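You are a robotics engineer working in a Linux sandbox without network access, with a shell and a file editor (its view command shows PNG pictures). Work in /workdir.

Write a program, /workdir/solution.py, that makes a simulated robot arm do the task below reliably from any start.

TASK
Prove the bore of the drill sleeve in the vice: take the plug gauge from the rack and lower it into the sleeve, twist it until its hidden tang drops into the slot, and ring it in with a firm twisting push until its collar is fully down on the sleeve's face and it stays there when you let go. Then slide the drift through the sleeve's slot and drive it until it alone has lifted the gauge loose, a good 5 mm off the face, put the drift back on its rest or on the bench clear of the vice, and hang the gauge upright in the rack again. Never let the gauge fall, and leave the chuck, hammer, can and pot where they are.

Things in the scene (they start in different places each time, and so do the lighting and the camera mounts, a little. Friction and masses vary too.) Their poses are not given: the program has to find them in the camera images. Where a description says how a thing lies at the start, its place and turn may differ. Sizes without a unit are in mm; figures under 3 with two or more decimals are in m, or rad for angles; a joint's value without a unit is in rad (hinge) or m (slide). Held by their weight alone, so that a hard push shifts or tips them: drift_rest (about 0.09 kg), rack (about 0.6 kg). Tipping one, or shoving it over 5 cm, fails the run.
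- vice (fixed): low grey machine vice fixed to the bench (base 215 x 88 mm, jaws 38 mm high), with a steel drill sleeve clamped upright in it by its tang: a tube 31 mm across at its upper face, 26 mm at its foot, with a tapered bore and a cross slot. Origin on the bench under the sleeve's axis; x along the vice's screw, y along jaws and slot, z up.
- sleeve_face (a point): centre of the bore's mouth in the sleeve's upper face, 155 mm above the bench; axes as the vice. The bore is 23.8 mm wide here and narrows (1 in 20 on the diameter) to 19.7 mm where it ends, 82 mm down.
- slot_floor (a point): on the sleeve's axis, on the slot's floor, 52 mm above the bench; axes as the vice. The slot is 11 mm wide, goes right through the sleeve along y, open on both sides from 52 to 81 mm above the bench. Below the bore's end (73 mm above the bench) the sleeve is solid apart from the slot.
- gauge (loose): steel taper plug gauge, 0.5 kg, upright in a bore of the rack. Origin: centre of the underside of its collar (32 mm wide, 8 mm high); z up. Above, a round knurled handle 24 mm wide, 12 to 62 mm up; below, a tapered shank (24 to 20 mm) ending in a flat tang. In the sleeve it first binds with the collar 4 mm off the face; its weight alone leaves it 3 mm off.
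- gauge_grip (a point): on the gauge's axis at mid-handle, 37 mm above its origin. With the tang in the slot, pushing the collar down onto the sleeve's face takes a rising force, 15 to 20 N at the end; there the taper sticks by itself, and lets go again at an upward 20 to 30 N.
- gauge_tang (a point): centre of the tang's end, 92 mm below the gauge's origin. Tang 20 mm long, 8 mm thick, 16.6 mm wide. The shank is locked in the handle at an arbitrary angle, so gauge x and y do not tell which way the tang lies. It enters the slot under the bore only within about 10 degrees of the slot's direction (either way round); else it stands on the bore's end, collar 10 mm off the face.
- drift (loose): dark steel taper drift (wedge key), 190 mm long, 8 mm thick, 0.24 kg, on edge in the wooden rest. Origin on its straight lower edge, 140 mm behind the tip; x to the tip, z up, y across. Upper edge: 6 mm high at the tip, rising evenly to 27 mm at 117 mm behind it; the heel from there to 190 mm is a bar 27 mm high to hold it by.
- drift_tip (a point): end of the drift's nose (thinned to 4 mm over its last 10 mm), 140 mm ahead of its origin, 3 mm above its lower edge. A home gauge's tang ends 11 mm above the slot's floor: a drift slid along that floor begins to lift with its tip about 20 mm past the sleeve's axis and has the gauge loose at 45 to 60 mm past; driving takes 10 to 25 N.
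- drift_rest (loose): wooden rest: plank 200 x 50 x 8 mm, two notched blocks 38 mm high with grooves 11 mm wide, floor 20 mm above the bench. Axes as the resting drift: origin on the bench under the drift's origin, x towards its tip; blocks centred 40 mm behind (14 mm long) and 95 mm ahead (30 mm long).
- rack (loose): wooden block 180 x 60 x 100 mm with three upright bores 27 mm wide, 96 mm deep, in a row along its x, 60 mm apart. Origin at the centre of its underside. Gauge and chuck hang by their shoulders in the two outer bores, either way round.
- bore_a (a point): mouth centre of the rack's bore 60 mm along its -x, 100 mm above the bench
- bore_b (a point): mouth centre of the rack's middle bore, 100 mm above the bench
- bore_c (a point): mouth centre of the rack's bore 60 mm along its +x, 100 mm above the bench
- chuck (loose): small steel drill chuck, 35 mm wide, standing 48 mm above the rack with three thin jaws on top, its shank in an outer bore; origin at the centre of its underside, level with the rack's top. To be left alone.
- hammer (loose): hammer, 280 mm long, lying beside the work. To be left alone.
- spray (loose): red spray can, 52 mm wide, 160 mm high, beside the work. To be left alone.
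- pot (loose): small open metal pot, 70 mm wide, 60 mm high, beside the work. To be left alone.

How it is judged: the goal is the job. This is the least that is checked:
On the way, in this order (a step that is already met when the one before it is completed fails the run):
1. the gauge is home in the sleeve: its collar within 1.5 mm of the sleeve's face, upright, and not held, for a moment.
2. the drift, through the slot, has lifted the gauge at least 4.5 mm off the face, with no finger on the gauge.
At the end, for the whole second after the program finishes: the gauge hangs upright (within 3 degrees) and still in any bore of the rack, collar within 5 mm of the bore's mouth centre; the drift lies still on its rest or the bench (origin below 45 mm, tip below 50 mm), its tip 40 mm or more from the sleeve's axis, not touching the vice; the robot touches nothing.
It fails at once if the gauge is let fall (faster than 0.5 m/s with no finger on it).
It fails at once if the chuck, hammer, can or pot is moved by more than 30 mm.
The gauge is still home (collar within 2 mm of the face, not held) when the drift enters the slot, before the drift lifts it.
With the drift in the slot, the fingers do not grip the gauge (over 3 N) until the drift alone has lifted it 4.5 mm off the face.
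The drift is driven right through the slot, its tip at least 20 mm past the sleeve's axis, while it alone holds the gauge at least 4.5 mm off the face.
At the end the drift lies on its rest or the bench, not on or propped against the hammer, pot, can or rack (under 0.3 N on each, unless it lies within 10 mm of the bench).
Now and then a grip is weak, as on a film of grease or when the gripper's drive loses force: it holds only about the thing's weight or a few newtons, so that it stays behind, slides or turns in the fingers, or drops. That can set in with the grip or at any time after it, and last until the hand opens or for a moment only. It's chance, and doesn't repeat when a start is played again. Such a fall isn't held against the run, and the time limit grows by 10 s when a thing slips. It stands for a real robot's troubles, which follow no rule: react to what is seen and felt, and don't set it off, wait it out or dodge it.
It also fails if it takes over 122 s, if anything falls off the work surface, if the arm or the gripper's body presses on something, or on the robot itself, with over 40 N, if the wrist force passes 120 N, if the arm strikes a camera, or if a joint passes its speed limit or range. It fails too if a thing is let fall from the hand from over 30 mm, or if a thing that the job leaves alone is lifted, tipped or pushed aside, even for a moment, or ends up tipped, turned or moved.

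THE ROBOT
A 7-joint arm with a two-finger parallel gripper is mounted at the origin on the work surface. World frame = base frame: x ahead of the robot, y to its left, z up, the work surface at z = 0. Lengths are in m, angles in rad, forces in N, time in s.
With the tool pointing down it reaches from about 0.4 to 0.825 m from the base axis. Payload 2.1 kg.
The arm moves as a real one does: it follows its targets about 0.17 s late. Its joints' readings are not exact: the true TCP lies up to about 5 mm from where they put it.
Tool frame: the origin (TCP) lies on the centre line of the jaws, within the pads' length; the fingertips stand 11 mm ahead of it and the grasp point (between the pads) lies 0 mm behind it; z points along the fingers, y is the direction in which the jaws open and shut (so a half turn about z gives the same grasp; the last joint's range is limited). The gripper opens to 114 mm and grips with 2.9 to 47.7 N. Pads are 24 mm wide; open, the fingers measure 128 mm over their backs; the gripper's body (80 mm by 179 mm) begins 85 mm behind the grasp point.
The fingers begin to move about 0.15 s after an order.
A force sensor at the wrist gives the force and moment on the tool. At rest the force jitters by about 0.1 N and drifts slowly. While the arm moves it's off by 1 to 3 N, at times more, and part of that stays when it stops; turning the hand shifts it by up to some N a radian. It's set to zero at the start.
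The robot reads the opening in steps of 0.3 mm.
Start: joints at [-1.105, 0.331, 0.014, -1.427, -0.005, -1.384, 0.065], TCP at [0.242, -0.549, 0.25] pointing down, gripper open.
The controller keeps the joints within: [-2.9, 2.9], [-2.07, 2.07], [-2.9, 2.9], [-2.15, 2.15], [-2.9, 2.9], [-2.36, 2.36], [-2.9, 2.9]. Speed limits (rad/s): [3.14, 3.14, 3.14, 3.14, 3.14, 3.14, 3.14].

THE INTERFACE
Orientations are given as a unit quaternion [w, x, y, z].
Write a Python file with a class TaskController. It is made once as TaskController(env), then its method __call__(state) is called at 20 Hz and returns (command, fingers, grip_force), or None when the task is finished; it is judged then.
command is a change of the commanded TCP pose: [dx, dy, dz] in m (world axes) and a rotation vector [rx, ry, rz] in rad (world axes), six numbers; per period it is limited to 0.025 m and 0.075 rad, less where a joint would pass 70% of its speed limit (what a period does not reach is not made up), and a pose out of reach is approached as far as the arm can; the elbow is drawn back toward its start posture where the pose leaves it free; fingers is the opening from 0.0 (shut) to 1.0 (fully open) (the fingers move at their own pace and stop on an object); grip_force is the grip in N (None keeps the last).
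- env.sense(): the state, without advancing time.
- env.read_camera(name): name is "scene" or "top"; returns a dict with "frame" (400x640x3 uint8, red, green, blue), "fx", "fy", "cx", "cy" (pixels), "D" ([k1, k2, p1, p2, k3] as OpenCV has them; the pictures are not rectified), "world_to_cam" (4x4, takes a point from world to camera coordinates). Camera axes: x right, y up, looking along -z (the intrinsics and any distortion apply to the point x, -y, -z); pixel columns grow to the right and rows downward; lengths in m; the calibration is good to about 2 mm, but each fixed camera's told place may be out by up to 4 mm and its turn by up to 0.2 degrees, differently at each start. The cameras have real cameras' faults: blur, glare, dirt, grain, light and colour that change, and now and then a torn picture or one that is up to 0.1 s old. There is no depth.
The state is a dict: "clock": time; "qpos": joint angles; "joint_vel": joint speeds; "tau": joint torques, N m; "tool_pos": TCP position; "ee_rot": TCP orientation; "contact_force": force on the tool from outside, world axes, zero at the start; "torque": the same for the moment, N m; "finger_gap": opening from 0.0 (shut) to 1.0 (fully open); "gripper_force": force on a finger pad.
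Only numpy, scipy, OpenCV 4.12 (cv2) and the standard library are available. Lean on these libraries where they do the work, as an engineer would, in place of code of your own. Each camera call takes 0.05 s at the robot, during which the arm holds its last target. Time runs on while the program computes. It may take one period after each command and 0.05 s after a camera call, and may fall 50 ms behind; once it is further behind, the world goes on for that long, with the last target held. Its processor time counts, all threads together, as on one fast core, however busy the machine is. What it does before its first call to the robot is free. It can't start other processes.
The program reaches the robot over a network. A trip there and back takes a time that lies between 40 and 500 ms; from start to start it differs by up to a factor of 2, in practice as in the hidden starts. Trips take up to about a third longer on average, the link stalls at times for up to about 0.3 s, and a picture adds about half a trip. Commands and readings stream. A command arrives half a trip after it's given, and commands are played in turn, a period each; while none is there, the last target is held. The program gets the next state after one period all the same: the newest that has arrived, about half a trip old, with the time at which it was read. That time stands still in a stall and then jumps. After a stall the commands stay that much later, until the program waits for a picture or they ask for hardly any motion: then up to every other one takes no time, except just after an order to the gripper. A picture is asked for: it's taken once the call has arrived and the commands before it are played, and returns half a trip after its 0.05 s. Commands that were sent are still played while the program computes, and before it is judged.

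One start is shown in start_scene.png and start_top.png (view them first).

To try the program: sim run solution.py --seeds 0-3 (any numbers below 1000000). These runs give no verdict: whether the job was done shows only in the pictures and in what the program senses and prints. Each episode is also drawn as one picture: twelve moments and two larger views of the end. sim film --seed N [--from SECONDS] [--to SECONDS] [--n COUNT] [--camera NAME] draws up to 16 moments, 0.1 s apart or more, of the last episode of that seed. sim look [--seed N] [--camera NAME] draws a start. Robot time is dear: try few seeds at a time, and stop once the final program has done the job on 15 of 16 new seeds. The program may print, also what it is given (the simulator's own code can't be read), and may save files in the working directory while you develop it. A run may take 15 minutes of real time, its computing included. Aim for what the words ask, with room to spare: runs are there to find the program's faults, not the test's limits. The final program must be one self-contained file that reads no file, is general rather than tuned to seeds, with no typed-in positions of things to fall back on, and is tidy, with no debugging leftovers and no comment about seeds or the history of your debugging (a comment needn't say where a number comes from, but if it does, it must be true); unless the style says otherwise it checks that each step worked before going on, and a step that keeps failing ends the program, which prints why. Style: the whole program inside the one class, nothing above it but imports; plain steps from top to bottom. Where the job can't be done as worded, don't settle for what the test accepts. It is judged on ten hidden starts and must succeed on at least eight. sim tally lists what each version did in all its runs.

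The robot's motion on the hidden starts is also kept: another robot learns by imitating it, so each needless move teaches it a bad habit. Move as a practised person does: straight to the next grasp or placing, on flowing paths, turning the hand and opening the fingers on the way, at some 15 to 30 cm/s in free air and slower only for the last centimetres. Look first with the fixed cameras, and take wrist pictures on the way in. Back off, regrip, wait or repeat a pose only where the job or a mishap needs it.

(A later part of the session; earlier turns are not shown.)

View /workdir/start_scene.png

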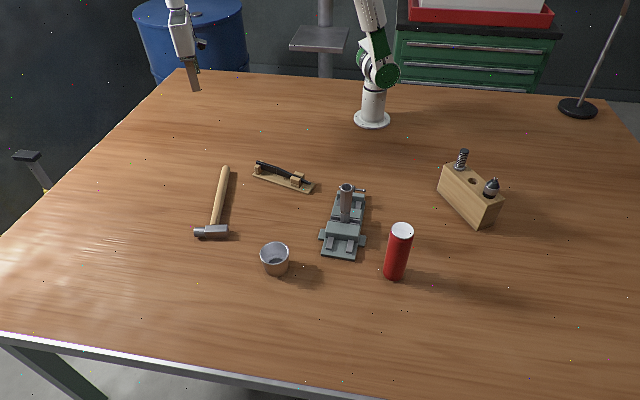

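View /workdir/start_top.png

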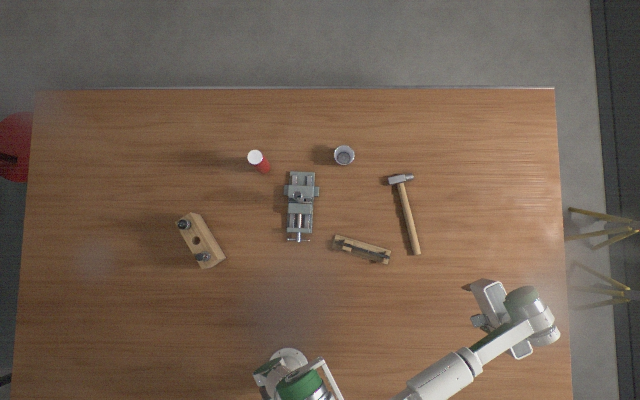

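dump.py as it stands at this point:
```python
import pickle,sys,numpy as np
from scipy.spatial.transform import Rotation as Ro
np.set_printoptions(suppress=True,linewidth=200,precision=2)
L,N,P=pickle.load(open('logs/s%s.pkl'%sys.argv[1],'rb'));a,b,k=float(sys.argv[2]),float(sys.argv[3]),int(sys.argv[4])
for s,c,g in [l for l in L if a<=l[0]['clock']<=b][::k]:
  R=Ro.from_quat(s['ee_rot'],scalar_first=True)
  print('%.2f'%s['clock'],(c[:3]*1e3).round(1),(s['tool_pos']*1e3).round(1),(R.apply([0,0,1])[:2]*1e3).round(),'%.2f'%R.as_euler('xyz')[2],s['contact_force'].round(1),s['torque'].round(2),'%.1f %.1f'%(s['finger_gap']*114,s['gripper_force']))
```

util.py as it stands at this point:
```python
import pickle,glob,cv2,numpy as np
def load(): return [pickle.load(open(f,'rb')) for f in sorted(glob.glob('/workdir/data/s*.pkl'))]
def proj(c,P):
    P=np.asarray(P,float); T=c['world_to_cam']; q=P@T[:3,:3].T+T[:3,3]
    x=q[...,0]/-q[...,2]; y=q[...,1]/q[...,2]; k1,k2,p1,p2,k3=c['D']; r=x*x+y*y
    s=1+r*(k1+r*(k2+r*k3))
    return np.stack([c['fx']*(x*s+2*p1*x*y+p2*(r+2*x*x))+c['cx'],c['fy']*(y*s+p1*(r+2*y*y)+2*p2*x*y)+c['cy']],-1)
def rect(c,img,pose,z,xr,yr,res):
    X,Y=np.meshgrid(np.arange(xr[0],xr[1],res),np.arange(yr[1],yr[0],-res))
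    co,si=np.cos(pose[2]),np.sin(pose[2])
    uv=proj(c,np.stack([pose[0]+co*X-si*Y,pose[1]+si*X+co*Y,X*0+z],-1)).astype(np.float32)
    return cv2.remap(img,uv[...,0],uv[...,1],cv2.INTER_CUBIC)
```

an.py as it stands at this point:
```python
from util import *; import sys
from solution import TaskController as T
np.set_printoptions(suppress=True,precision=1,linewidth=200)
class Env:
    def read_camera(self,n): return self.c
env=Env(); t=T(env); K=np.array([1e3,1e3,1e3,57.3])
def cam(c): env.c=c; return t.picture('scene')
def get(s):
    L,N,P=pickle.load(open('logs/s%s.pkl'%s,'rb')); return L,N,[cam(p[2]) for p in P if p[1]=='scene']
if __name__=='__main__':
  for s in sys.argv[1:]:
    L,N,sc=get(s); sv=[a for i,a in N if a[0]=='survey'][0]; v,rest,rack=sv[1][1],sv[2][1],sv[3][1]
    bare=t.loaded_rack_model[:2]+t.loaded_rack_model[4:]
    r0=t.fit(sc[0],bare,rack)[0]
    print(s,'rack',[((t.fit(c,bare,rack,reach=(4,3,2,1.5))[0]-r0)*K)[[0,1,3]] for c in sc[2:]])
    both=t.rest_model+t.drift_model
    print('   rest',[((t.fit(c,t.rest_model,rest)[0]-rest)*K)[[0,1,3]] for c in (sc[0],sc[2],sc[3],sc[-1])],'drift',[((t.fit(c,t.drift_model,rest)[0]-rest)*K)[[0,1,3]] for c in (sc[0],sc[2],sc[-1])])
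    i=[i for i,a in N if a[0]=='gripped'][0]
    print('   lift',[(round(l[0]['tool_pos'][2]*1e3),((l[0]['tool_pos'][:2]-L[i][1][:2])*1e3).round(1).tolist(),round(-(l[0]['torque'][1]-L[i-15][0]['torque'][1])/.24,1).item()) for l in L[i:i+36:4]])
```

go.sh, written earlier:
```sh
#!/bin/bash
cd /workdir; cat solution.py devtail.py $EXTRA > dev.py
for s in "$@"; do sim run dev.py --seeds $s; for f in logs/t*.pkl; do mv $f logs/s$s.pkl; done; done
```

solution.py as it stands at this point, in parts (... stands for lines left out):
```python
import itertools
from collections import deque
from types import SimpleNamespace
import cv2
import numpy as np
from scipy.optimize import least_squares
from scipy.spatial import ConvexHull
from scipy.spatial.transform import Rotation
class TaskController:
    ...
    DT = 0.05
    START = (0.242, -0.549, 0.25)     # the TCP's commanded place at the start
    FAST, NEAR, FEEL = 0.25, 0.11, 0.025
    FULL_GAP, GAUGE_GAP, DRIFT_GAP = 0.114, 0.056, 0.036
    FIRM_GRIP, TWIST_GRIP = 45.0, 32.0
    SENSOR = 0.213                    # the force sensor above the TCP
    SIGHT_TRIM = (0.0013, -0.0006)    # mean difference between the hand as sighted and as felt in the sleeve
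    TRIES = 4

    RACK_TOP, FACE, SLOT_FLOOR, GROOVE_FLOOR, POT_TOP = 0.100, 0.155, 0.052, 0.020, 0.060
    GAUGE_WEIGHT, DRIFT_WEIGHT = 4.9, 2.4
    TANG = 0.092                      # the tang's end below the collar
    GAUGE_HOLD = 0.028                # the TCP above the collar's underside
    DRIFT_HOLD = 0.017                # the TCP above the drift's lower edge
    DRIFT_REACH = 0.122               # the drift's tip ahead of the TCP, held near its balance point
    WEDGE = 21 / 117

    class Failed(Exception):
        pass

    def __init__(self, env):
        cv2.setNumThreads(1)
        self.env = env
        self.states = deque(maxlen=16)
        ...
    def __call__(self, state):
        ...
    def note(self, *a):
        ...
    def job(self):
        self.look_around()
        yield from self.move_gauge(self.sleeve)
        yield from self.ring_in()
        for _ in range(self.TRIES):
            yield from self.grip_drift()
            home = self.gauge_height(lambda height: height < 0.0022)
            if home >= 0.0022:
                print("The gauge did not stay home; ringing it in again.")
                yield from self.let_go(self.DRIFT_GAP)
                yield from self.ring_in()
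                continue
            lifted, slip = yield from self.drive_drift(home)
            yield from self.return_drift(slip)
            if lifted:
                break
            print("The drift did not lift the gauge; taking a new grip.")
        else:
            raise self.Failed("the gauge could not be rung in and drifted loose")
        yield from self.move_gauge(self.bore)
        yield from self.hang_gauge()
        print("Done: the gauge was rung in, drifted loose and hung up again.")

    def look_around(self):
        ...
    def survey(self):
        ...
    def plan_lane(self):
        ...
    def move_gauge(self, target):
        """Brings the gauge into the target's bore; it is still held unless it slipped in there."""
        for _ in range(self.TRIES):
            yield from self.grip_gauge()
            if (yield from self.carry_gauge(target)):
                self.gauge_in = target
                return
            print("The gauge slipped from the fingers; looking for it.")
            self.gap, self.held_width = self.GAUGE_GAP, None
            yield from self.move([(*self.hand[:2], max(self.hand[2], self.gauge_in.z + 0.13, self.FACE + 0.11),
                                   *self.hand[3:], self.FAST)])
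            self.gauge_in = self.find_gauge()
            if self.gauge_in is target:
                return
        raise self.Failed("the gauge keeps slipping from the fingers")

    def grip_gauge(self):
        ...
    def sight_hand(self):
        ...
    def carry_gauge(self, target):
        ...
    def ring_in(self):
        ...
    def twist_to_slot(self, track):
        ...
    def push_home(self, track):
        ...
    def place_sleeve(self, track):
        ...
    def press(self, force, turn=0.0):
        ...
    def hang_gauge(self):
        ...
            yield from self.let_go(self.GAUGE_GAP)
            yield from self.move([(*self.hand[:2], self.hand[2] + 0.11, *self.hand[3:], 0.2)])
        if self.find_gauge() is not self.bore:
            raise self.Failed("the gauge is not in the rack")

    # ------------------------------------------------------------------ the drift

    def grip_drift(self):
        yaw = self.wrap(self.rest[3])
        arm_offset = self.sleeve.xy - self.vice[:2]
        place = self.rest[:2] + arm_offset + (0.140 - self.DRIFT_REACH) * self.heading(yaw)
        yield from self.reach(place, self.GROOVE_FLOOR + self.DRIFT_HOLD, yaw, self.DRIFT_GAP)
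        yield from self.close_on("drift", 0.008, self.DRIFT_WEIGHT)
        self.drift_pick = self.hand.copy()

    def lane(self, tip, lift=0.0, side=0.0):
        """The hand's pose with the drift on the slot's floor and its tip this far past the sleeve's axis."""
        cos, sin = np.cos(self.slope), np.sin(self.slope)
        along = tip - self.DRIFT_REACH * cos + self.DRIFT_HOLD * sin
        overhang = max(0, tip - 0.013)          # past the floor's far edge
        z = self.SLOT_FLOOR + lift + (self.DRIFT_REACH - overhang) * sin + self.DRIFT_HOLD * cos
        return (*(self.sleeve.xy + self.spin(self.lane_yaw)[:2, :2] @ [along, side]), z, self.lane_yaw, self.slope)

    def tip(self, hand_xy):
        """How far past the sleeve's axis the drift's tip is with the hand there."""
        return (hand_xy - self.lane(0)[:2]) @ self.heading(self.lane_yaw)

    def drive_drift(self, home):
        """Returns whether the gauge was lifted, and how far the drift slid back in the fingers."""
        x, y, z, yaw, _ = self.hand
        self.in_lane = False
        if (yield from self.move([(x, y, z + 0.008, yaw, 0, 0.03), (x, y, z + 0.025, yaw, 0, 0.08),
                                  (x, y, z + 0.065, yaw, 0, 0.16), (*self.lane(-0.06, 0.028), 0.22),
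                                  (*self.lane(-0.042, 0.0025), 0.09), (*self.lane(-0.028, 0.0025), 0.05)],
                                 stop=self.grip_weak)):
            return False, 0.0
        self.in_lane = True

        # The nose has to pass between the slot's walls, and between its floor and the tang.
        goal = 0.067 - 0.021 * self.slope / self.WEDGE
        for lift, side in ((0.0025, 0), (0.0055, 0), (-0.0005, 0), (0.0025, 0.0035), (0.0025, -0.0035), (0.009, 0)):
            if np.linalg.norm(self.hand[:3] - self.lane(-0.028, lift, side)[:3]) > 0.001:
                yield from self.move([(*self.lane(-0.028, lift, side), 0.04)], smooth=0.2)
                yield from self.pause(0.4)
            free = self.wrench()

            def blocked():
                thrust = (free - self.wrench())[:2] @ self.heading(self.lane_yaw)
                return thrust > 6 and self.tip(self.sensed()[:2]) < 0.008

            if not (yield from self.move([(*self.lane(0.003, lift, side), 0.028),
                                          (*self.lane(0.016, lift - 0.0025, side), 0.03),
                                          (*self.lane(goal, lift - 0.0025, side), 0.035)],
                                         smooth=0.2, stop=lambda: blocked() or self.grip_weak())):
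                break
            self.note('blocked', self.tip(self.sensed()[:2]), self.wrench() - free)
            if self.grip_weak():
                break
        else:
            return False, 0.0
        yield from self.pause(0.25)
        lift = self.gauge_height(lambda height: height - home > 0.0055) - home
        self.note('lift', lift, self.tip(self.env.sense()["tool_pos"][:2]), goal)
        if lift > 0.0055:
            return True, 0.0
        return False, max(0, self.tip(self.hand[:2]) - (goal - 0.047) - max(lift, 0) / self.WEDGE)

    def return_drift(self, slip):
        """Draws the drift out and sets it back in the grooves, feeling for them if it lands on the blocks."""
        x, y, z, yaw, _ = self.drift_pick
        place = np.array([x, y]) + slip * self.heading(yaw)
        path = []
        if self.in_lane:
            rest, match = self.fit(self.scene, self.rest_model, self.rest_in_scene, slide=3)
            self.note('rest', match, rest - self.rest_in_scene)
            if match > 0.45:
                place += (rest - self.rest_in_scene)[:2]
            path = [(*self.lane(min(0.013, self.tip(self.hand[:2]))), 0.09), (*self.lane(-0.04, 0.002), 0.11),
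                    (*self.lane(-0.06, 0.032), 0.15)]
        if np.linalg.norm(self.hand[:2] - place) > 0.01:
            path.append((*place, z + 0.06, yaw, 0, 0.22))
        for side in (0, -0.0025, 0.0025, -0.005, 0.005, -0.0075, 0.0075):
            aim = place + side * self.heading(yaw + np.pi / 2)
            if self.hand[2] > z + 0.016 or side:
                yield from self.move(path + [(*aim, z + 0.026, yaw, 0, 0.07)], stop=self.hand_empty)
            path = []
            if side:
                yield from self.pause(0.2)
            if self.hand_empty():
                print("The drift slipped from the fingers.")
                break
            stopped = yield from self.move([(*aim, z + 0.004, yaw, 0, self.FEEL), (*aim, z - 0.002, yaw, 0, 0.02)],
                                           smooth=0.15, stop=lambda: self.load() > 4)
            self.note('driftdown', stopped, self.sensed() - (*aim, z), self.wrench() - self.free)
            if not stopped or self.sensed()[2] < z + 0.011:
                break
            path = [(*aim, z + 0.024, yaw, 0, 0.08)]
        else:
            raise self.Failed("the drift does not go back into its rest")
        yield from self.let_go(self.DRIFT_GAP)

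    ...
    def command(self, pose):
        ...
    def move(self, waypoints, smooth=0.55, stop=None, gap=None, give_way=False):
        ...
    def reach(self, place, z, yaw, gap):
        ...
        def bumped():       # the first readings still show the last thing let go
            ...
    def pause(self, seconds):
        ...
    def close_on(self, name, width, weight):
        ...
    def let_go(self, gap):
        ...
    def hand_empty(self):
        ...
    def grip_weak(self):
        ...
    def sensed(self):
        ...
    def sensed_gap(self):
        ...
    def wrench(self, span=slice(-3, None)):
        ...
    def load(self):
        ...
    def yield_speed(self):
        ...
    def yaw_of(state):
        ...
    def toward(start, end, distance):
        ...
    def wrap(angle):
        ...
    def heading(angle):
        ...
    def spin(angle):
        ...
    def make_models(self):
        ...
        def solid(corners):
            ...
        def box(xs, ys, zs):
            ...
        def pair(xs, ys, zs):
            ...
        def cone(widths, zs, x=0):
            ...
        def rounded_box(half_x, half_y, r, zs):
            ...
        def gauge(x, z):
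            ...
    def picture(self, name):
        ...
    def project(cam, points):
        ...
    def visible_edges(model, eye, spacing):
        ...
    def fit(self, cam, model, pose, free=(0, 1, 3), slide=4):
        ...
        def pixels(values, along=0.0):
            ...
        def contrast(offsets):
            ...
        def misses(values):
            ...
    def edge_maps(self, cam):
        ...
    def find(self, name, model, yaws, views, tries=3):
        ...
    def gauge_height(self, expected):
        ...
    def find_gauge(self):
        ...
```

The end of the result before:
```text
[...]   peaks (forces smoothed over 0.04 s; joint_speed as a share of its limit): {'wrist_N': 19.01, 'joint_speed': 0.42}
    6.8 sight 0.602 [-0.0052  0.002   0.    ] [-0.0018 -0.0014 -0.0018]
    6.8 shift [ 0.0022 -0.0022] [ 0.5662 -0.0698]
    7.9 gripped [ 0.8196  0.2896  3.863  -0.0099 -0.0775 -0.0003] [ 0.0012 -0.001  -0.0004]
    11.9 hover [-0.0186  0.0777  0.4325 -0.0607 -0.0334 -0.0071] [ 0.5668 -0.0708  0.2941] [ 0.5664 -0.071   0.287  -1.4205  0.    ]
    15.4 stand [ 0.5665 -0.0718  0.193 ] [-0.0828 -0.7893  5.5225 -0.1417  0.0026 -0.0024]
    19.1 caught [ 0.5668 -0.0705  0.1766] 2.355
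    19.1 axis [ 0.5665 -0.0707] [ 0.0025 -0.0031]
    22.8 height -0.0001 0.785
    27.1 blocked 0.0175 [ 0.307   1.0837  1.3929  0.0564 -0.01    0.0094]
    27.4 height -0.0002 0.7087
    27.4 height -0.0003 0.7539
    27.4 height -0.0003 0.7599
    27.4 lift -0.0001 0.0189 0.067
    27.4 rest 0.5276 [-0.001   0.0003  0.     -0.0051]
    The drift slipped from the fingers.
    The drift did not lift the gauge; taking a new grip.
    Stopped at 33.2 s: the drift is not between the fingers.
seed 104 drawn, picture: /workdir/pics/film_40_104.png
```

```bash
cd /workdir; python3 dump.py A 26.5 30.2 3; echo; python3 dump.py B 23 29 3; python3 - <<'E'
from util import *
r=[]
for s,ks in (('A',(1,2,5,6)),('B',(1,2,3,4))):
    L,N,P=pickle.load(open('logs/s%s.pkl'%s,'rb')); sv=[a for i,a in N if a[0]=='survey'][0]; v,rest=sv[1][1],sv[2][1]
    sc=[p[2] for p in P if p[1]=='scene']; o=[]
    for k in ks:
        u,w=proj(sc[k],(rest[:3]+[0,.04,.04]) if k in(1,5) else v[:3]+[0,-.05,.09]).astype(int); o.append(cv2.resize(sc[k]['frame'][w-55:w+55,u-58:u+58,::-1],None,fx=4,fy=4,interpolation=cv2.INTER_CUBIC))
    r.append(np.hstack(o))
cv2.imwrite('/tmp/b.png',np.vstack(r))
E
```

View /tmp/b.png

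View /workdir/pics/film_40_104.png

```text
26.54 [647.3 -71.1  71.5] [648.2 -75.3  69.5] [-3.  1.] 1.83 [-2.4  0.6 -2.7] [0.04 0.07 0.04] 7.9 45.0
26.69 [646.3 -67.2  71.5] [647.1 -72.6  68.8] [-4.  1.] 1.83 [-2.2  1.3 -3.1] [0.03 0.1  0.07] 7.9 45.0
26.84 [645.2 -63.1  71.5] [647.2 -72.4  69.9] [-2.  0.] 1.82 [-2.1  0.5 -2.8] [0.03 0.08 0.05] 7.9 45.0
26.99 [644.2 -59.1  71.5] [646.7 -71.7  70.6] [-1. -0.] 1.82 [-2.2  0.7 -2.6] [0.04 0.08 0.06] 7.9 45.0
27.14 [643.1 -55.   71.5] [645.7 -68.8  70.9] [-0. -0.] 1.82 [-2.   0.7 -2.5] [0.02 0.09 0.05] 7.9 45.0
27.29 [642.1 -50.9  71.5] [644.9 -63.   71. ] [0. 0.] 1.82 [-1.9  0.4 -2.4] [0.02 0.07 0.05] 7.9 45.0
27.44 [641.  -46.9  71.5] [643.9 -58.1  71.1] [-0.  0.] 1.83 [-2.1  0.9 -2.6] [0.05 0.07 0.06] 7.9 45.0
27.59 [639.9 -42.8  71.5] [642.9 -53.7  71.1] [0. 0.] 1.83 [-2.6  0.9 -2.8] [0.04 0.07 0.06] 7.9 45.0
27.73 [638.8 -38.6  70.8] [641.6 -53.9  71.3] [ 0. -2.] 1.82 [-1.9 -1.  -3.4] [-0.27  0.04  0.01] 7.9 45.0
27.89 [637.7 -34.3  70. ] [640.7 -53.7  71.9] [ 2. -9.] 1.82 [-0.7 -1.7 -3.1] [-0.39 -0.18 -0.03] 7.9 45.0
28.04 [636.6 -30.   69.2] [636.4 -39.9  70.1] [-9.  6.] 1.83 [-3.   2.2 -4. ] [0.29 0.28 0.23] 7.9 45.0
28.19 [635.3 -25.1  69. ] [635.7 -35.   69.4] [-8.  3.] 1.84 [-5.3 -0.6 -1.8] [-0.15  0.73  0.38] 7.9 45.0
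28.33 [634. -20.  69.] [635.6 -35.1  69.1] [-5. -3.] 1.83 [-5.4 -1.  -1.8] [-0.14  0.84  0.43] 7.9 45.0
28.48 [632.7 -14.9  69. ] [634.6 -35.2  69.2] [-3. -6.] 1.82 [-5.6 -1.2 -0.6] [-0.09  0.93  0.46] 7.9 45.0
28.64 [631.3  -9.8  69. ] [633.5 -29.7  69.1] [-3. -6.] 1.82 [-6.2 -2.7 -0.1] [-0.37  1.09  0.56] 7.9 45.0
28.79 [630.   -4.8  69. ] [632.2 -24.5  69. ] [-3. -6.] 1.83 [-6.6 -2.8  0.6] [-0.4   1.11  0.53] 7.9 45.0
28.94 [628.7   0.3  69. ] [631.3 -22.1  69.3] [-2. -9.] 1.82 [-5.8 -5.8 -0.1] [-0.95  0.95  0.52] 7.9 45.0
29.08 [627.4   5.4  69. ] [630.8 -21.4  69.8] [  1. -13.] 1.82 [-4.8 -8.1 -0.3] [-1.45  0.75  0.51] 7.9 45.0
29.23 [626.   10.5  69. ] [629.9 -19.3  70.1] [  2. -15.] 1.82 [-4.6 -8.9 -0.4] [-1.55  0.64  0.5 ] 7.9 45.0
29.39 [624.7  15.6  69. ] [628.1 -12.2  69.8] [  1. -14.] 1.82 [-5.2 -6.9 -0.5] [-1.23  0.78  0.48] 7.9 45.0
29.53 [623.6  19.7  69. ] [626.6  -6.1  69.6] [ -0. -12.] 1.82 [-5.4 -6.6 -0. ] [-1.15  0.85  0.46] 7.9 45.0
29.69 [623.6  20.   69. ] [625.1  -0.2  69.5] [ -1. -12.] 1.82 [-5.6 -6.7  0.4] [-1.15  0.86  0.43] 7.9 45.0
29.84 [623.6  20.   69. ] [623.8   4.9  69.5] [ -1. -12.] 1.82 [-5.8 -6.8  0.2] [-1.16  0.86  0.42] 7.9 45.0

23.30 [ 469.4 -268.7   37.1] [ 468.8 -269.2   36.6] [-0. -0.] 1.47 [-1.9  0.   2.1] [-0.09  0.06  0.01] 7.9 45.0
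23.45 [ 469.4 -268.7   38.3] [ 468.9 -269.2   36.6] [-0. -0.] 1.47 [-1.9 -0.   2.6] [-0.11  0.08 -0.01] 7.9 45.0
23.60 [ 469.4 -268.7   42. ] [ 468.9 -269.1   36.7] [-0. -1.] 1.47 [-1.9 -0.2  2.8] [-0.11  0.09 -0.01] 7.9 45.0
23.75 [ 469.4 -268.7   49.3] [ 468.9 -269.1   36.6] [-0. -1.] 1.47 [-1.5 -0.2  2.7] [-0.11  0.08 -0.  ] 7.9 45.0
23.90 [ 469.4 -268.7   62.3] [ 468.3 -267.6   36.7] [-3.  3.] 1.47 [-0.8 -0.1 -0.4] [-0.12 -0.07 -0.01] 7.9 45.0
24.05 [ 470.6 -268.1   80.8] [ 467.2 -266.2   40.9] [-6.  5.] 1.47 [-1.6  0.9 -2.4] [ 0.02  0.01 -0.02] 7.9 45.0
24.20 [ 480.5 -263.7   95.2] [ 468.4 -267.4   52.7] [-3.  3.] 1.47 [-1.2  0.6 -3.3] [ 0.01 -0.01 -0.01] 7.9 45.0
24.35 [ 501.1 -253.9   97.4] [ 469.2 -268.3   69.6] [-1.  1.] 1.47 [-1.7  1.1 -2.7] [-0.01  0.01 -0.01] 7.9 45.0
24.50 [ 517.1 -243.6   90.9] [ 473.7 -266.4   87.2] [-3.  1.] 1.46 [-1.2  0.8 -2.1] [-0.02  0.03 -0.02] 7.9 45.0
24.65 [ 522.4 -235.5   81.2] [ 488.7 -259.6   98. ] [-0.  0.] 1.41 [-1.1  0.8 -1.4] [-0.01  0.02 -0.02] 7.9 45.0
24.80 [ 524.4 -228.    74. ] [ 509.  -250.7   97.2] [ 7. -3.] 1.34 [-0.9  0.5 -2. ] [ 0.01 -0.03 -0.01] 7.9 45.0
24.95 [ 526.2 -221.2   71.6] [ 519.6 -239.8   89.3] [ 5. -2.] 1.32 [-1.6  1.2 -2.1] [ 0.01 -0.01 -0.02] 7.9 45.0
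25.10 [ 527.4 -216.8   71.5] [ 525.7 -233.2   81.2] [ 8. -3.] 1.31 [-1.1  0.6 -2.3] [-0.   -0.07 -0.02] 7.9 45.0
25.25 [ 527.7 -215.6   71.5] [ 526.2 -225.5   74.3] [ 3. -1.] 1.31 [-1.3  0.8 -2.4] [ 0.01  0.   -0.02] 7.9 45.0
25.40 [ 527.8 -215.4   71.5] [ 527.2 -219.6   72. ] [ 1. -0.] 1.31 [-1.3  0.8 -2.2] [ 0.02  0.   -0.02] 7.9 45.0
25.55 [ 528.6 -212.2   71.5] [ 527.5 -216.7   71.2] [0. 0.] 1.31 [-0.9  0.9 -2.5] [ 0.02 -0.   -0.01] 7.9 45.0
25.70 [ 529.7 -208.2   71.5] [ 527.6 -216.1   71. ] [ 0. -0.] 1.31 [-1.1  0.8 -2.6] [ 0.01 -0.01 -0.02] 7.9 45.0
25.85 [ 530.8 -204.1   71.5] [ 527.4 -215.3   70.7] [-1.  0.] 1.31 [-1.1  0.5 -2.3] [ 0.01  0.   -0.02] 7.9 45.0
26.00 [ 531.9 -200.    71.5] [ 528.2 -211.9   70.1] [-2.  0.] 1.31 [-0.8  0.3 -2.3] [ 0.   -0.02 -0.01] 7.9 45.0
26.15 [ 533.  -196.    71.5] [ 529.5 -206.7   69.5] [-2.  1.] 1.31 [-1.1  0.2 -2.1] [ 0.   -0.01 -0.01] 7.9 45.0
26.30 [ 534.1 -191.9   71.5] [ 530.8 -202.3   69.8] [-2.  1.] 1.31 [-1.2  0.8 -2.4] [ 0.02 -0.   -0.02] 7.9 45.0
26.45 [ 535.1 -187.9   71.5] [ 531.5 -200.3   70.7] [-2. -4.] 1.31 [-1.8 -0.4 -2.4] [-0.25  0.09 -0.01] 7.9 45.0
26.60 [ 536.3 -183.7   71.1] [ 531.  -200.1   71.5] [-2. -7.] 1.30 [-1.9 -1.1 -1.9] [-0.33  0.11 -0.01] 7.9 45.0
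26.75 [ 537.4 -179.4   70.3] [ 532.2 -196.3   71.7] [-1. -7.] 1.31 [-2.3 -3.4 -1.4] [-0.72  0.22 -0.02] 7.9 45.0
26.90 [ 538.5 -175.2   69.4] [ 535.  -187.2   70.9] [-0. -1.] 1.31 [-1.4 -0.5 -1.7] [-0.35  0.09 -0.01] 7.9 45.0
27.05 [ 539.8 -170.5   69. ] [ 539.1 -174.4   69.8] [ 3. 11.] 1.31 [-0.8  4.  -0.6] [ 0.32 -0.08 -0.01] 5.5 0.0
27.20 [ 539.8 -170.5   69. ] [ 540.4 -171.2   69.7] [3. 7.] 1.31 [-1.2  1.1  0.1] [ 0.03 -0.01 -0.02] 0.3 0.0
27.35 [ 539.8 -170.5   69. ] [ 540.5 -170.5   69.3] [3. 3.] 1.31 [-1.3  0.7 -0. ] [ 0.04  0.   -0.02] 0.3 0.0
28.42 [ 539.8 -170.5   69. ] [ 539.9 -170.3   68.9] [ 1. -0.] 1.31 [-1.2  0.7 -0. ] [ 0.03 -0.01 -0.03] 0.3 0.0
28.57 [ 539.8 -170.5   69.6] [ 539.9 -170.3   68.7] [ 1. -0.] 1.31 [-1.3  0.8 -0. ] [ 0.04 -0.   -0.01] 0.3 0.0
28.72 [ 539.8 -170.5   77.8] [ 539.7 -170.5   68.5] [ 0. -0.] 1.31 [-1.3  0.7  0.2] [ 0.03 -0.   -0.02] 13.0 0.0
28.87 [ 538.4 -172.4  100.2] [ 539.3 -170.8   68.5] [-1. -0.] 1.31 [-1.2  0.8  0. ] [ 0.04 -0.01 -0.02] 32.1 0.0
```

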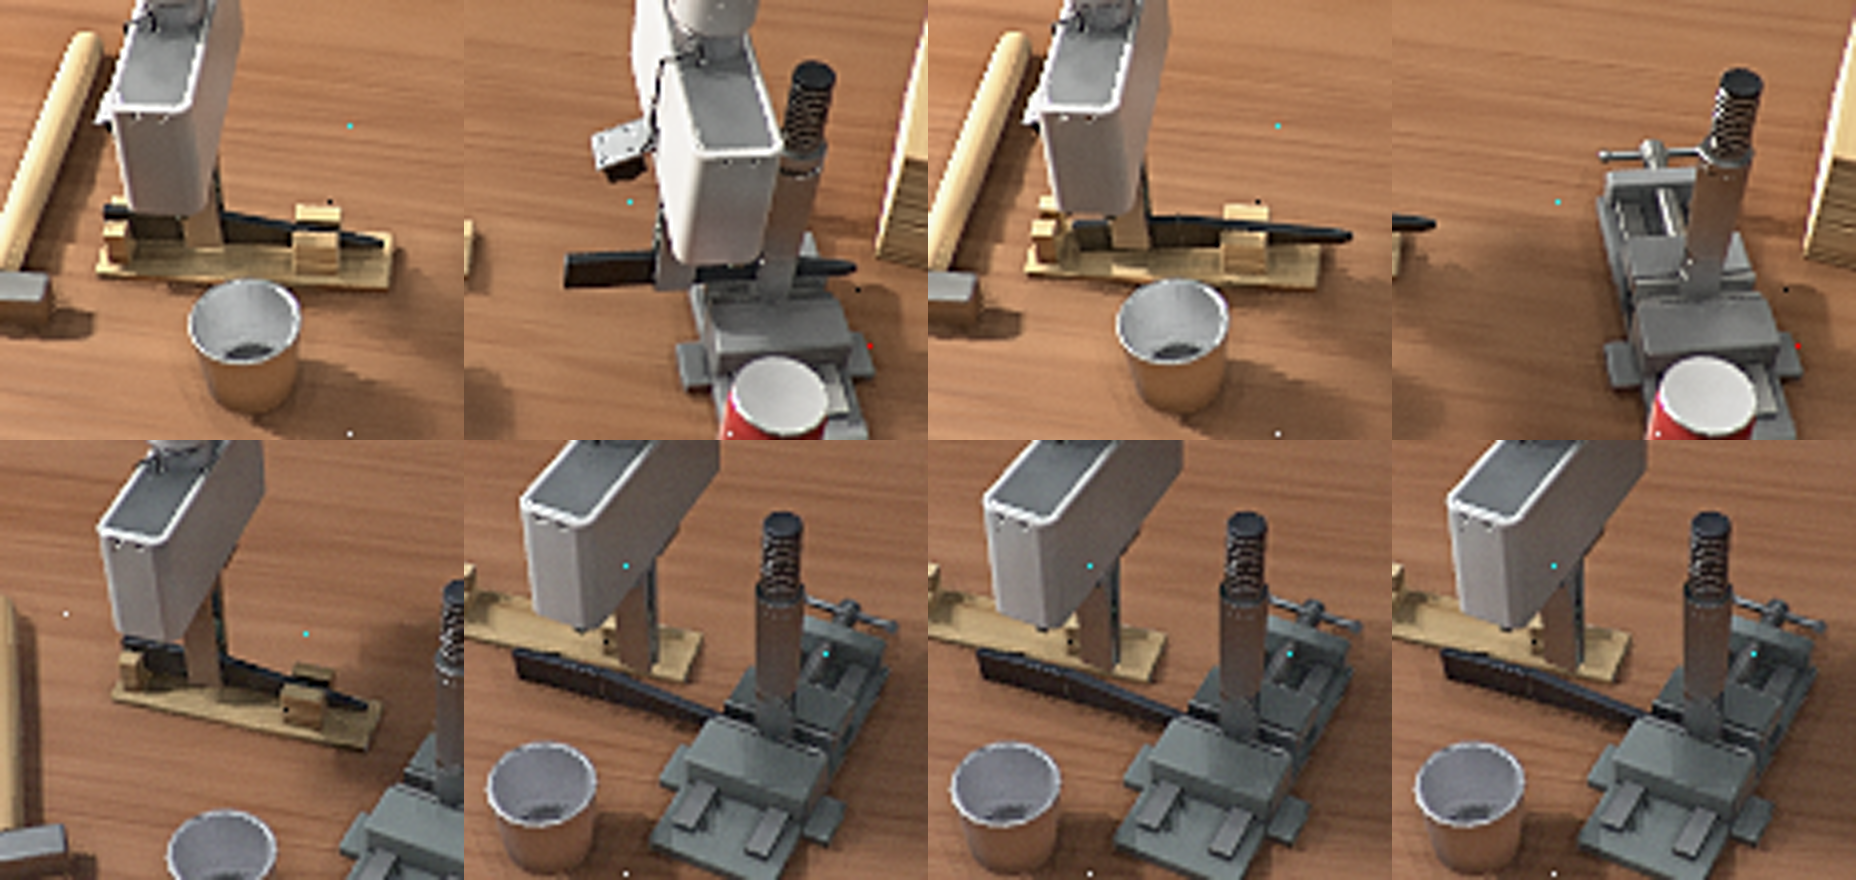

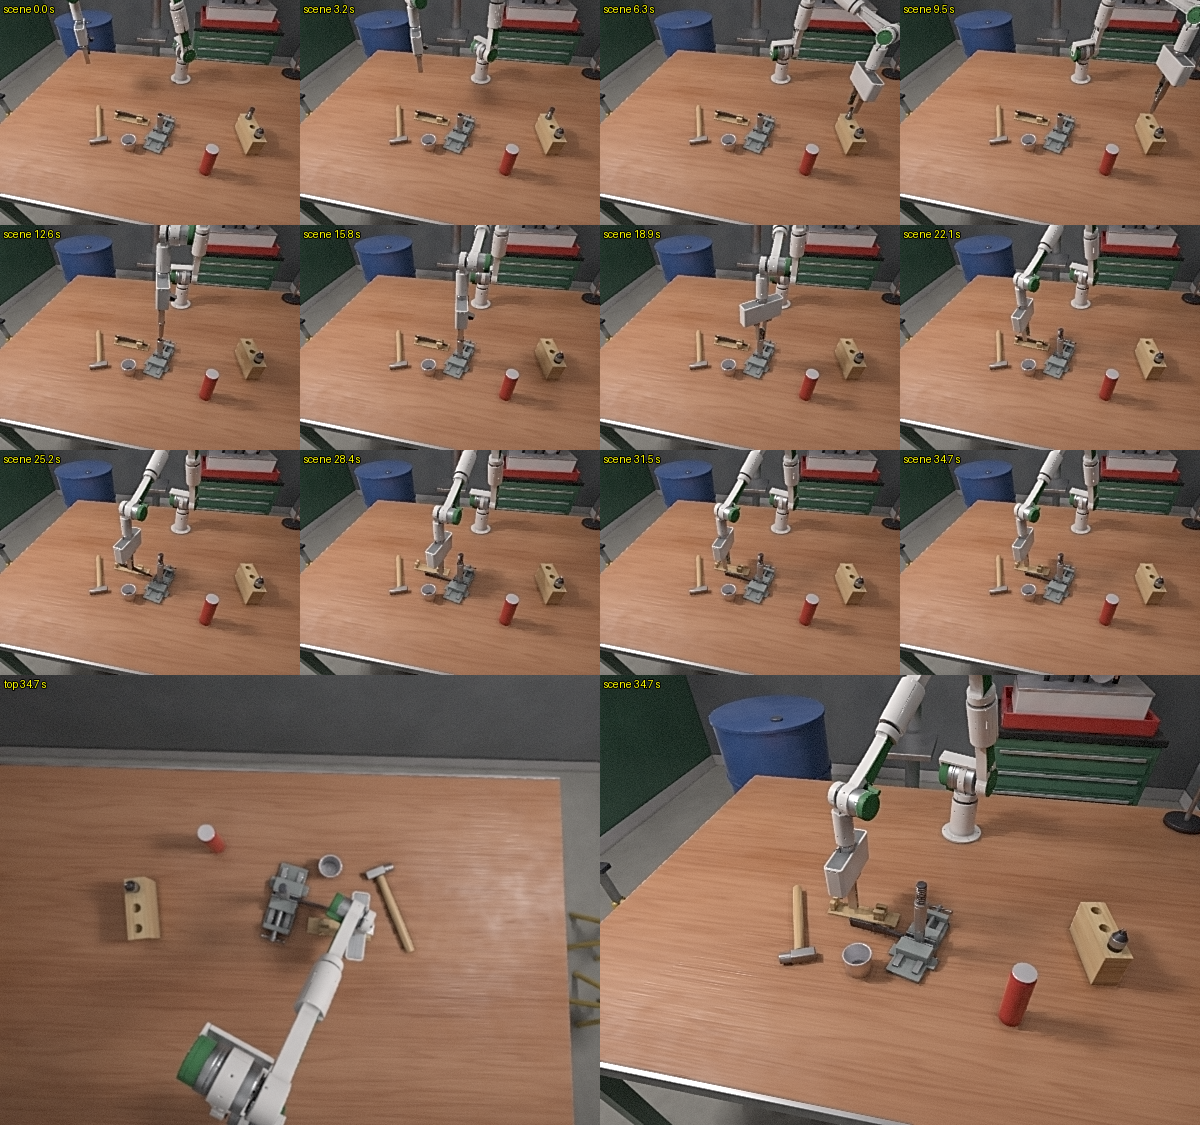

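```bash
cd /workdir; python3 - <<'E'
s=open('solution.py').read()
def rep(a,b):
    global s
    assert s.count(a)==1,a
    s=s.replace(a,b)
a=s.index("    def drive_drift");b=s.index("    def return_drift")
s=s[:a]+'''    def drive_drift(self, home):
        """Returns whether the gauge was lifted, and how far the drift slid back in the fingers."""
        x, y, z, yaw, _ = self.hand
        self.in_lane = not (yield from self.move(
            [(x, y, z + 0.008, yaw, 0, 0.03), (x, y, z + 0.025, yaw, 0, 0.08), (x, y, z + 0.065, yaw, 0, 0.16),
             (*self.lane(-0.06, 0.028), 0.22), (*self.lane(-0.042, 0.0025), 0.09), (*self.lane(-0.028, 0.0025), 0.05)],
            stop=self.grip_weak))
        if not self.in_lane:
            return False, 0.0

        # The nose has to pass between the slot's walls, and between its floor and the tang.
        first_touch = 0.020 - 0.021 * self.slope / self.WEDGE
        goal = first_touch + 0.047
        aims = [(0.003, 0), (-0.003, 0), (0, 0.0035), (0, -0.0035), (0.007, 0)]
        up = side = 0.0
        free = self.wrench()

        def blocked():
            thrust = (free - self.wrench())[:2] @ self.heading(self.lane_yaw)
            return self.grip_weak() or (thrust > 6 and self.tip(self.sensed()) < first_touch - 0.012)

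        while (yield from self.move([(*self.lane(0.003, up + 0.0025, side), 0.028), (*self.lane(0.016, up, side), 0.03),
                                     (*self.lane(goal, up, side), 0.035)], smooth=0.2, stop=blocked)):
            self.note('blocked', self.tip(self.sensed()), self.wrench() - free)
            if self.grip_weak() or not aims:
                break
            back = min(-0.028, self.tip(self.sensed()) - 0.014)
            clear = self.lane(back, up + 0.0025, side)
            up, side = aims.pop(0)
            yield from self.move([(*clear, 0.06), (*self.lane(back, up + 0.0025, side), 0.02)], smooth=0.2)
            yield from self.pause(0.5)

        for _ in range(2):
            yield from self.pause(0.25)
            lift = self.gauge_height(lambda height: height - home > self.GOOD_LIFT) - home
            tip = self.tip(self.env.sense()["tool_pos"])
            self.note('lift', lift, tip, goal)
            if lift > self.GOOD_LIFT:
                return True, 0.0
            if lift < 0.001 or tip > goal + 0.002 or self.grip_weak():
                break
            # The arm gave way, or the drift a little: make up for it as far as the hand has room.
            further = self.tip(self.hand) + min(goal + 0.004 - tip, 0.012)
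            yield from self.move([(*self.lane(further, up, side), 0.03)], smooth=0.2)
        return False, max(0.0, tip - first_touch - max(lift, 0) / self.WEDGE)

'''+s[b:]
rep('''    def tip(self, hand_xy):''','''    def tip(self, hand):''')
rep("return (hand_xy - self.lane(0)[:2])","return (hand[:2] - self.lane(0)[:2])")
rep("self.tip(self.hand[:2])","self.tip(self.hand)")
rep("    WEDGE = 21 / 117\n","    WEDGE = 21 / 117\n    HOME, GOOD_LIFT = 0.0022, 0.006   # limits for the collar's height as seen\n")
rep('''        for _ in range(self.TRIES):
            yield from self.grip_drift()
            home = self.gauge_height(lambda height: height < 0.0022)
            if home >= 0.0022:''','''        for attempt in range(self.TRIES):
            yield from self.grip_drift(self.find_drift() if attempt else self.rest[:2])
            home = self.gauge_height(lambda height: height < self.HOME)
            if home >= self.HOME:''')
rep('''    def grip_drift(self):
        yaw = self.wrap(self.rest[3])
        arm_offset = self.sleeve.xy - self.vice[:2]
        place = self.rest[:2] + arm_offset + (0.140 - self.DRIFT_REACH) * self.heading(yaw)
        yield from self.reach(place, self.GROOVE_FLOOR + self.DRIFT_HOLD, yaw, self.DRIFT_GAP)
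        yield from self.close_on("drift", 0.008, self.DRIFT_WEIGHT)
        self.drift_pick = self.hand.copy()
''','''    def drift_hold(self, origin):
        """The hand's pose on the drift when that lies in the rest with its origin there."""
        yaw = self.wrap(self.rest[3])
        arm_offset = self.sleeve.xy - self.vice[:2]
        xy = origin + arm_offset + (0.140 - self.DRIFT_REACH) * self.heading(yaw)
        return xy, self.GROOVE_FLOOR + self.DRIFT_HOLD, yaw

    def grip_drift(self, origin):
        yield from self.reach(*self.drift_hold(origin), self.DRIFT_GAP)
        yield from self.close_on("drift", 0.008, self.DRIFT_WEIGHT)
''')
a=s.index("        x, y, z, yaw, _ = self.drift_pick");b=s.index("        if np.linalg.norm(self.hand[:2] - place) > 0.01")
s=s[:a]+'''        path = []
        if self.in_lane:
            self.follow_rest(self.scene)
            path = [(*self.lane(min(0.013, self.tip(self.hand))), 0.09), (*self.lane(-0.04, 0.002), 0.11),
                    (*self.lane(-0.06, 0.032), 0.15)]
        place, z, yaw = self.drift_hold(self.rest[:2] + slip * self.heading(self.rest[3]))
'''+s[b:]
s+='''
    def follow_rest(self, cam):
        """The light rest may be nudged when the drift is taken out."""
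        seen, match = self.fit(cam, self.rest_model, self.rest_in_scene, slide=3)
        self.note('rest', match, seen - self.rest_in_scene)
        if match > 0.45:
            self.rest += seen - self.rest_in_scene
            self.rest_in_scene = seen

    def find_drift(self):
        """The drift's origin, wherever along the rest's grooves it has come to lie."""
        along = self.heading(self.rest[3])
        for _ in range(3):
            cam = self.picture("scene")
            seen, match = max((self.fit(cam, self.drift_model, self.rest_in_scene + [*(shift * along), 0, 0], slide=2.8)
                               for shift in np.arange(-0.03, 0.035, 0.012)), key=lambda fit: fit[1])
            self.note('drift', match, seen - self.rest_in_scene)
            if match > 0.4:
                return self.rest[:2] + along * ((seen - self.rest_in_scene)[:2] @ along)
        raise self.Failed("the drift is no longer on its rest")
'''
open('solution.py','w').write(s)
E
cat > a6.py <<'E'
from an import *
for s,ks in (('A',(1,5,6,7)),('B',(1,2)),(102,(1,2,3,4)),(100,(2,3,4)),(105,(1,2,3)),(11,(1,2,3)),(4,(1,2,3))):
    L,N,sc=get(s); sv=[a for i,a in N if a[0]=='survey'][0]; t.rest_in_scene=sv[2][1]; t.rest=sv[2][1]
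    for k in ks:
        if k>=len(sc): continue
        env.c=sc[k]; o=[]; t.note=lambda *a:o.append(a)
        try: t.find_drift()
        except t.Failed: pass
        print(s,k,round(o[0][1],2),o[0][2]*K)
E
python3 a6.py
cat > faultA.py <<'E'

_B2=TaskController
class TaskController(_B2):
    k=0
    def carry_gauge(self,target):
        e=np.array([.0065,-.003]) if target is self.sleeve else np.array([-.002,.0055])
        target.xy+=e
        r=yield from super().carry_gauge(target)
        target.xy-=e
        return r
    def drive_drift(self,home):
        self.k+=1
        if self.k==1:
            self.SLOT_FLOOR-=.0065
            r=yield from super().drive_drift(home)
            self.SLOT_FLOOR+=.0065
            return False,0.012
        return (yield from super().drive_drift(home))
E
EXTRA=faultA.py ./go.sh 103 | grep -v -e '1 run' -e printed ; cp logs/s103.pkl logs/sA2.pkl
```

```text
A 1 0.56 [  0.2 -11.5   0.   -0.1]
A 5 0.64 [4.6 4.1 0.  5.2]
A 6 0.48 [ 1.6 34.   0.   3. ]
A 7 0.5 [ 1.4 35.4  0.   3.8]
B 1 0.53 [ -2.4 -13.3   0.    0.7]
B 2 0.31 [-3.6 -2.7  0.  -0.9]
102 1 0.53 [-0.4  1.2  0.   2. ]
102 2 0.54 [-2.9 16.   0.   1. ]
102 3 0.45 [-18.2  11.1   0.    0.1]
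102 4 0.6 [  2.7 -18.9   0.    1.7]
100 2 0.57 [  0.5 -12.6   0.    0.2]
100 3 0.45 [ 6.4  5.4  0.  -1.1]
100 4 0.63 [ 0.3 -1.4  0.   0.9]
105 1 0.57 [  0.3 -10.9   0.    0.6]
105 2 0.41 [ 2.9 28.1  0.   2.2]
105 3 0.68 [-1.  -0.7  0.   0.3]
11 1 0.55 [ -8.2 -13.8   0.    1. ]
11 2 0.36 [10.5 23.7  0.  -1.8]
11 3 0.63 [-11.6 -16.9   0.    1.3]
4 1 0.47 [-0.6 -1.   0.  -0.7]
4 2 0.46 [ 0.2 25.5  0.   1.6]
4 3 0.72 [-3.5  0.3  0.  -0.3]
seed 103: ran (70.88 s, 2.81 s of it while the program computed)
  peaks (forces smoothed over 0.04 s; joint_speed as a share of its limit): {'wrist_N': 35.78, 'joint_speed': 0.53}
    7.9 sight 0.5391 [0.0018 0.0047 0.    ] [-0.0019 -0.0008 -0.0018]
    7.9 shift [-0.0013 -0.0007] [0.6028 0.0744]
    9.0 gripped [-0.0342  0.0725  5.0891 -0.0331 -0.111   0.0023] [ 0.0002  0.0001 -0.0002]
    11.9 hover [ 0.2175 -0.283   0.4057 -0.0365 -0.0377 -0.01  ] [0.6101 0.0732 0.2959] [ 0.6093  0.0716  0.287  -1.7223  0.    ]
    13.4 rim -0.0001 -0.0003 [-2.4832  0.7896 21.4855  0.1181  0.7291 -0.0189]
    13.4 inward 2.1644
    17.6 stand [0.6047 0.0734 0.1931] [-5.5365  0.0781  6.3862 -0.0256  1.3756 -0.0029]
    21.4 caught [0.6043 0.0736 0.187 ] 3.435
    22.9 home [0.604  0.0714 0.1827] [-10.4027   1.4673  39.1041   0.1076   2.7222   0.0267]
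    22.9 axis [0.6042 0.0732] [ 0.0001 -0.0019]
    27.3 height -0.0011 0.79
    31.7 blocked -0.0115 [ 2.2294 -5.9378  0.7768 -1.2455 -0.4375 -0.0333]
    36.6 height 0.0027 0.6668
    36.6 height 0.0025 0.6939
    36.6 height 0.0025 0.6962
    36.6 lift 0.0036 0.0562 0.067
    38.5 height 0.0067 0.7584
    38.5 lift 0.0078 0.0678 0.067
    38.5 rest 0.7459 [-0.0006 -0.0003  0.     -0.0018]
    43.3 driftdown False [-0.0002 -0.0002  0.0042] [ 0.1987 -0.2112 -0.047  -0.03   -0.0148 -0.0101]
    The drift did not lift the gauge; taking a new grip.
    43.5 drift 0.5649 [-0.0006  0.0001  0.     -0.0029]
    45.3 height -0.0003 0.7977
    51.7 height 0.0059 0.6757
    51.7 lift 0.0062 0.0628 0.067
    51.7 rest 0.7463 [ 0.0001 -0.      0.      0.0007]
    56.4 driftdown False [-0.0002 -0.0001  0.0034] [ 0.0081  0.015   0.193  -0.0349 -0.018   0.0006]
    60.3 gripped [ 0.1034 -0.1477  4.8882 -0.0162 -0.0678 -0.0104] [-0.     -0.0002 -0.0005]
    63.1 hover [-0.5785  0.2841  0.6606  0.0165  0.0195  0.0086] [0.503  0.1893 0.2405] [0.5029 0.1897 0.232  1.4193 0.    ]
    64.6 rim 0.0011 -0.007 [-1.0487 -0.6513  8.6561 -0.1452  0.3596  0.0144]
    67.8 hung [0.5032 0.1898 0.1297] [-0.3305 -0.2245  4.4692 -0.0639 -0.0511  0.0054]
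    69.1 where [0.6544 0.2176]
    Done: the gauge was rung in, drifted loose and hung up again.
seed 103 drawn, picture: /workdir/pics/film_41_103.png
```

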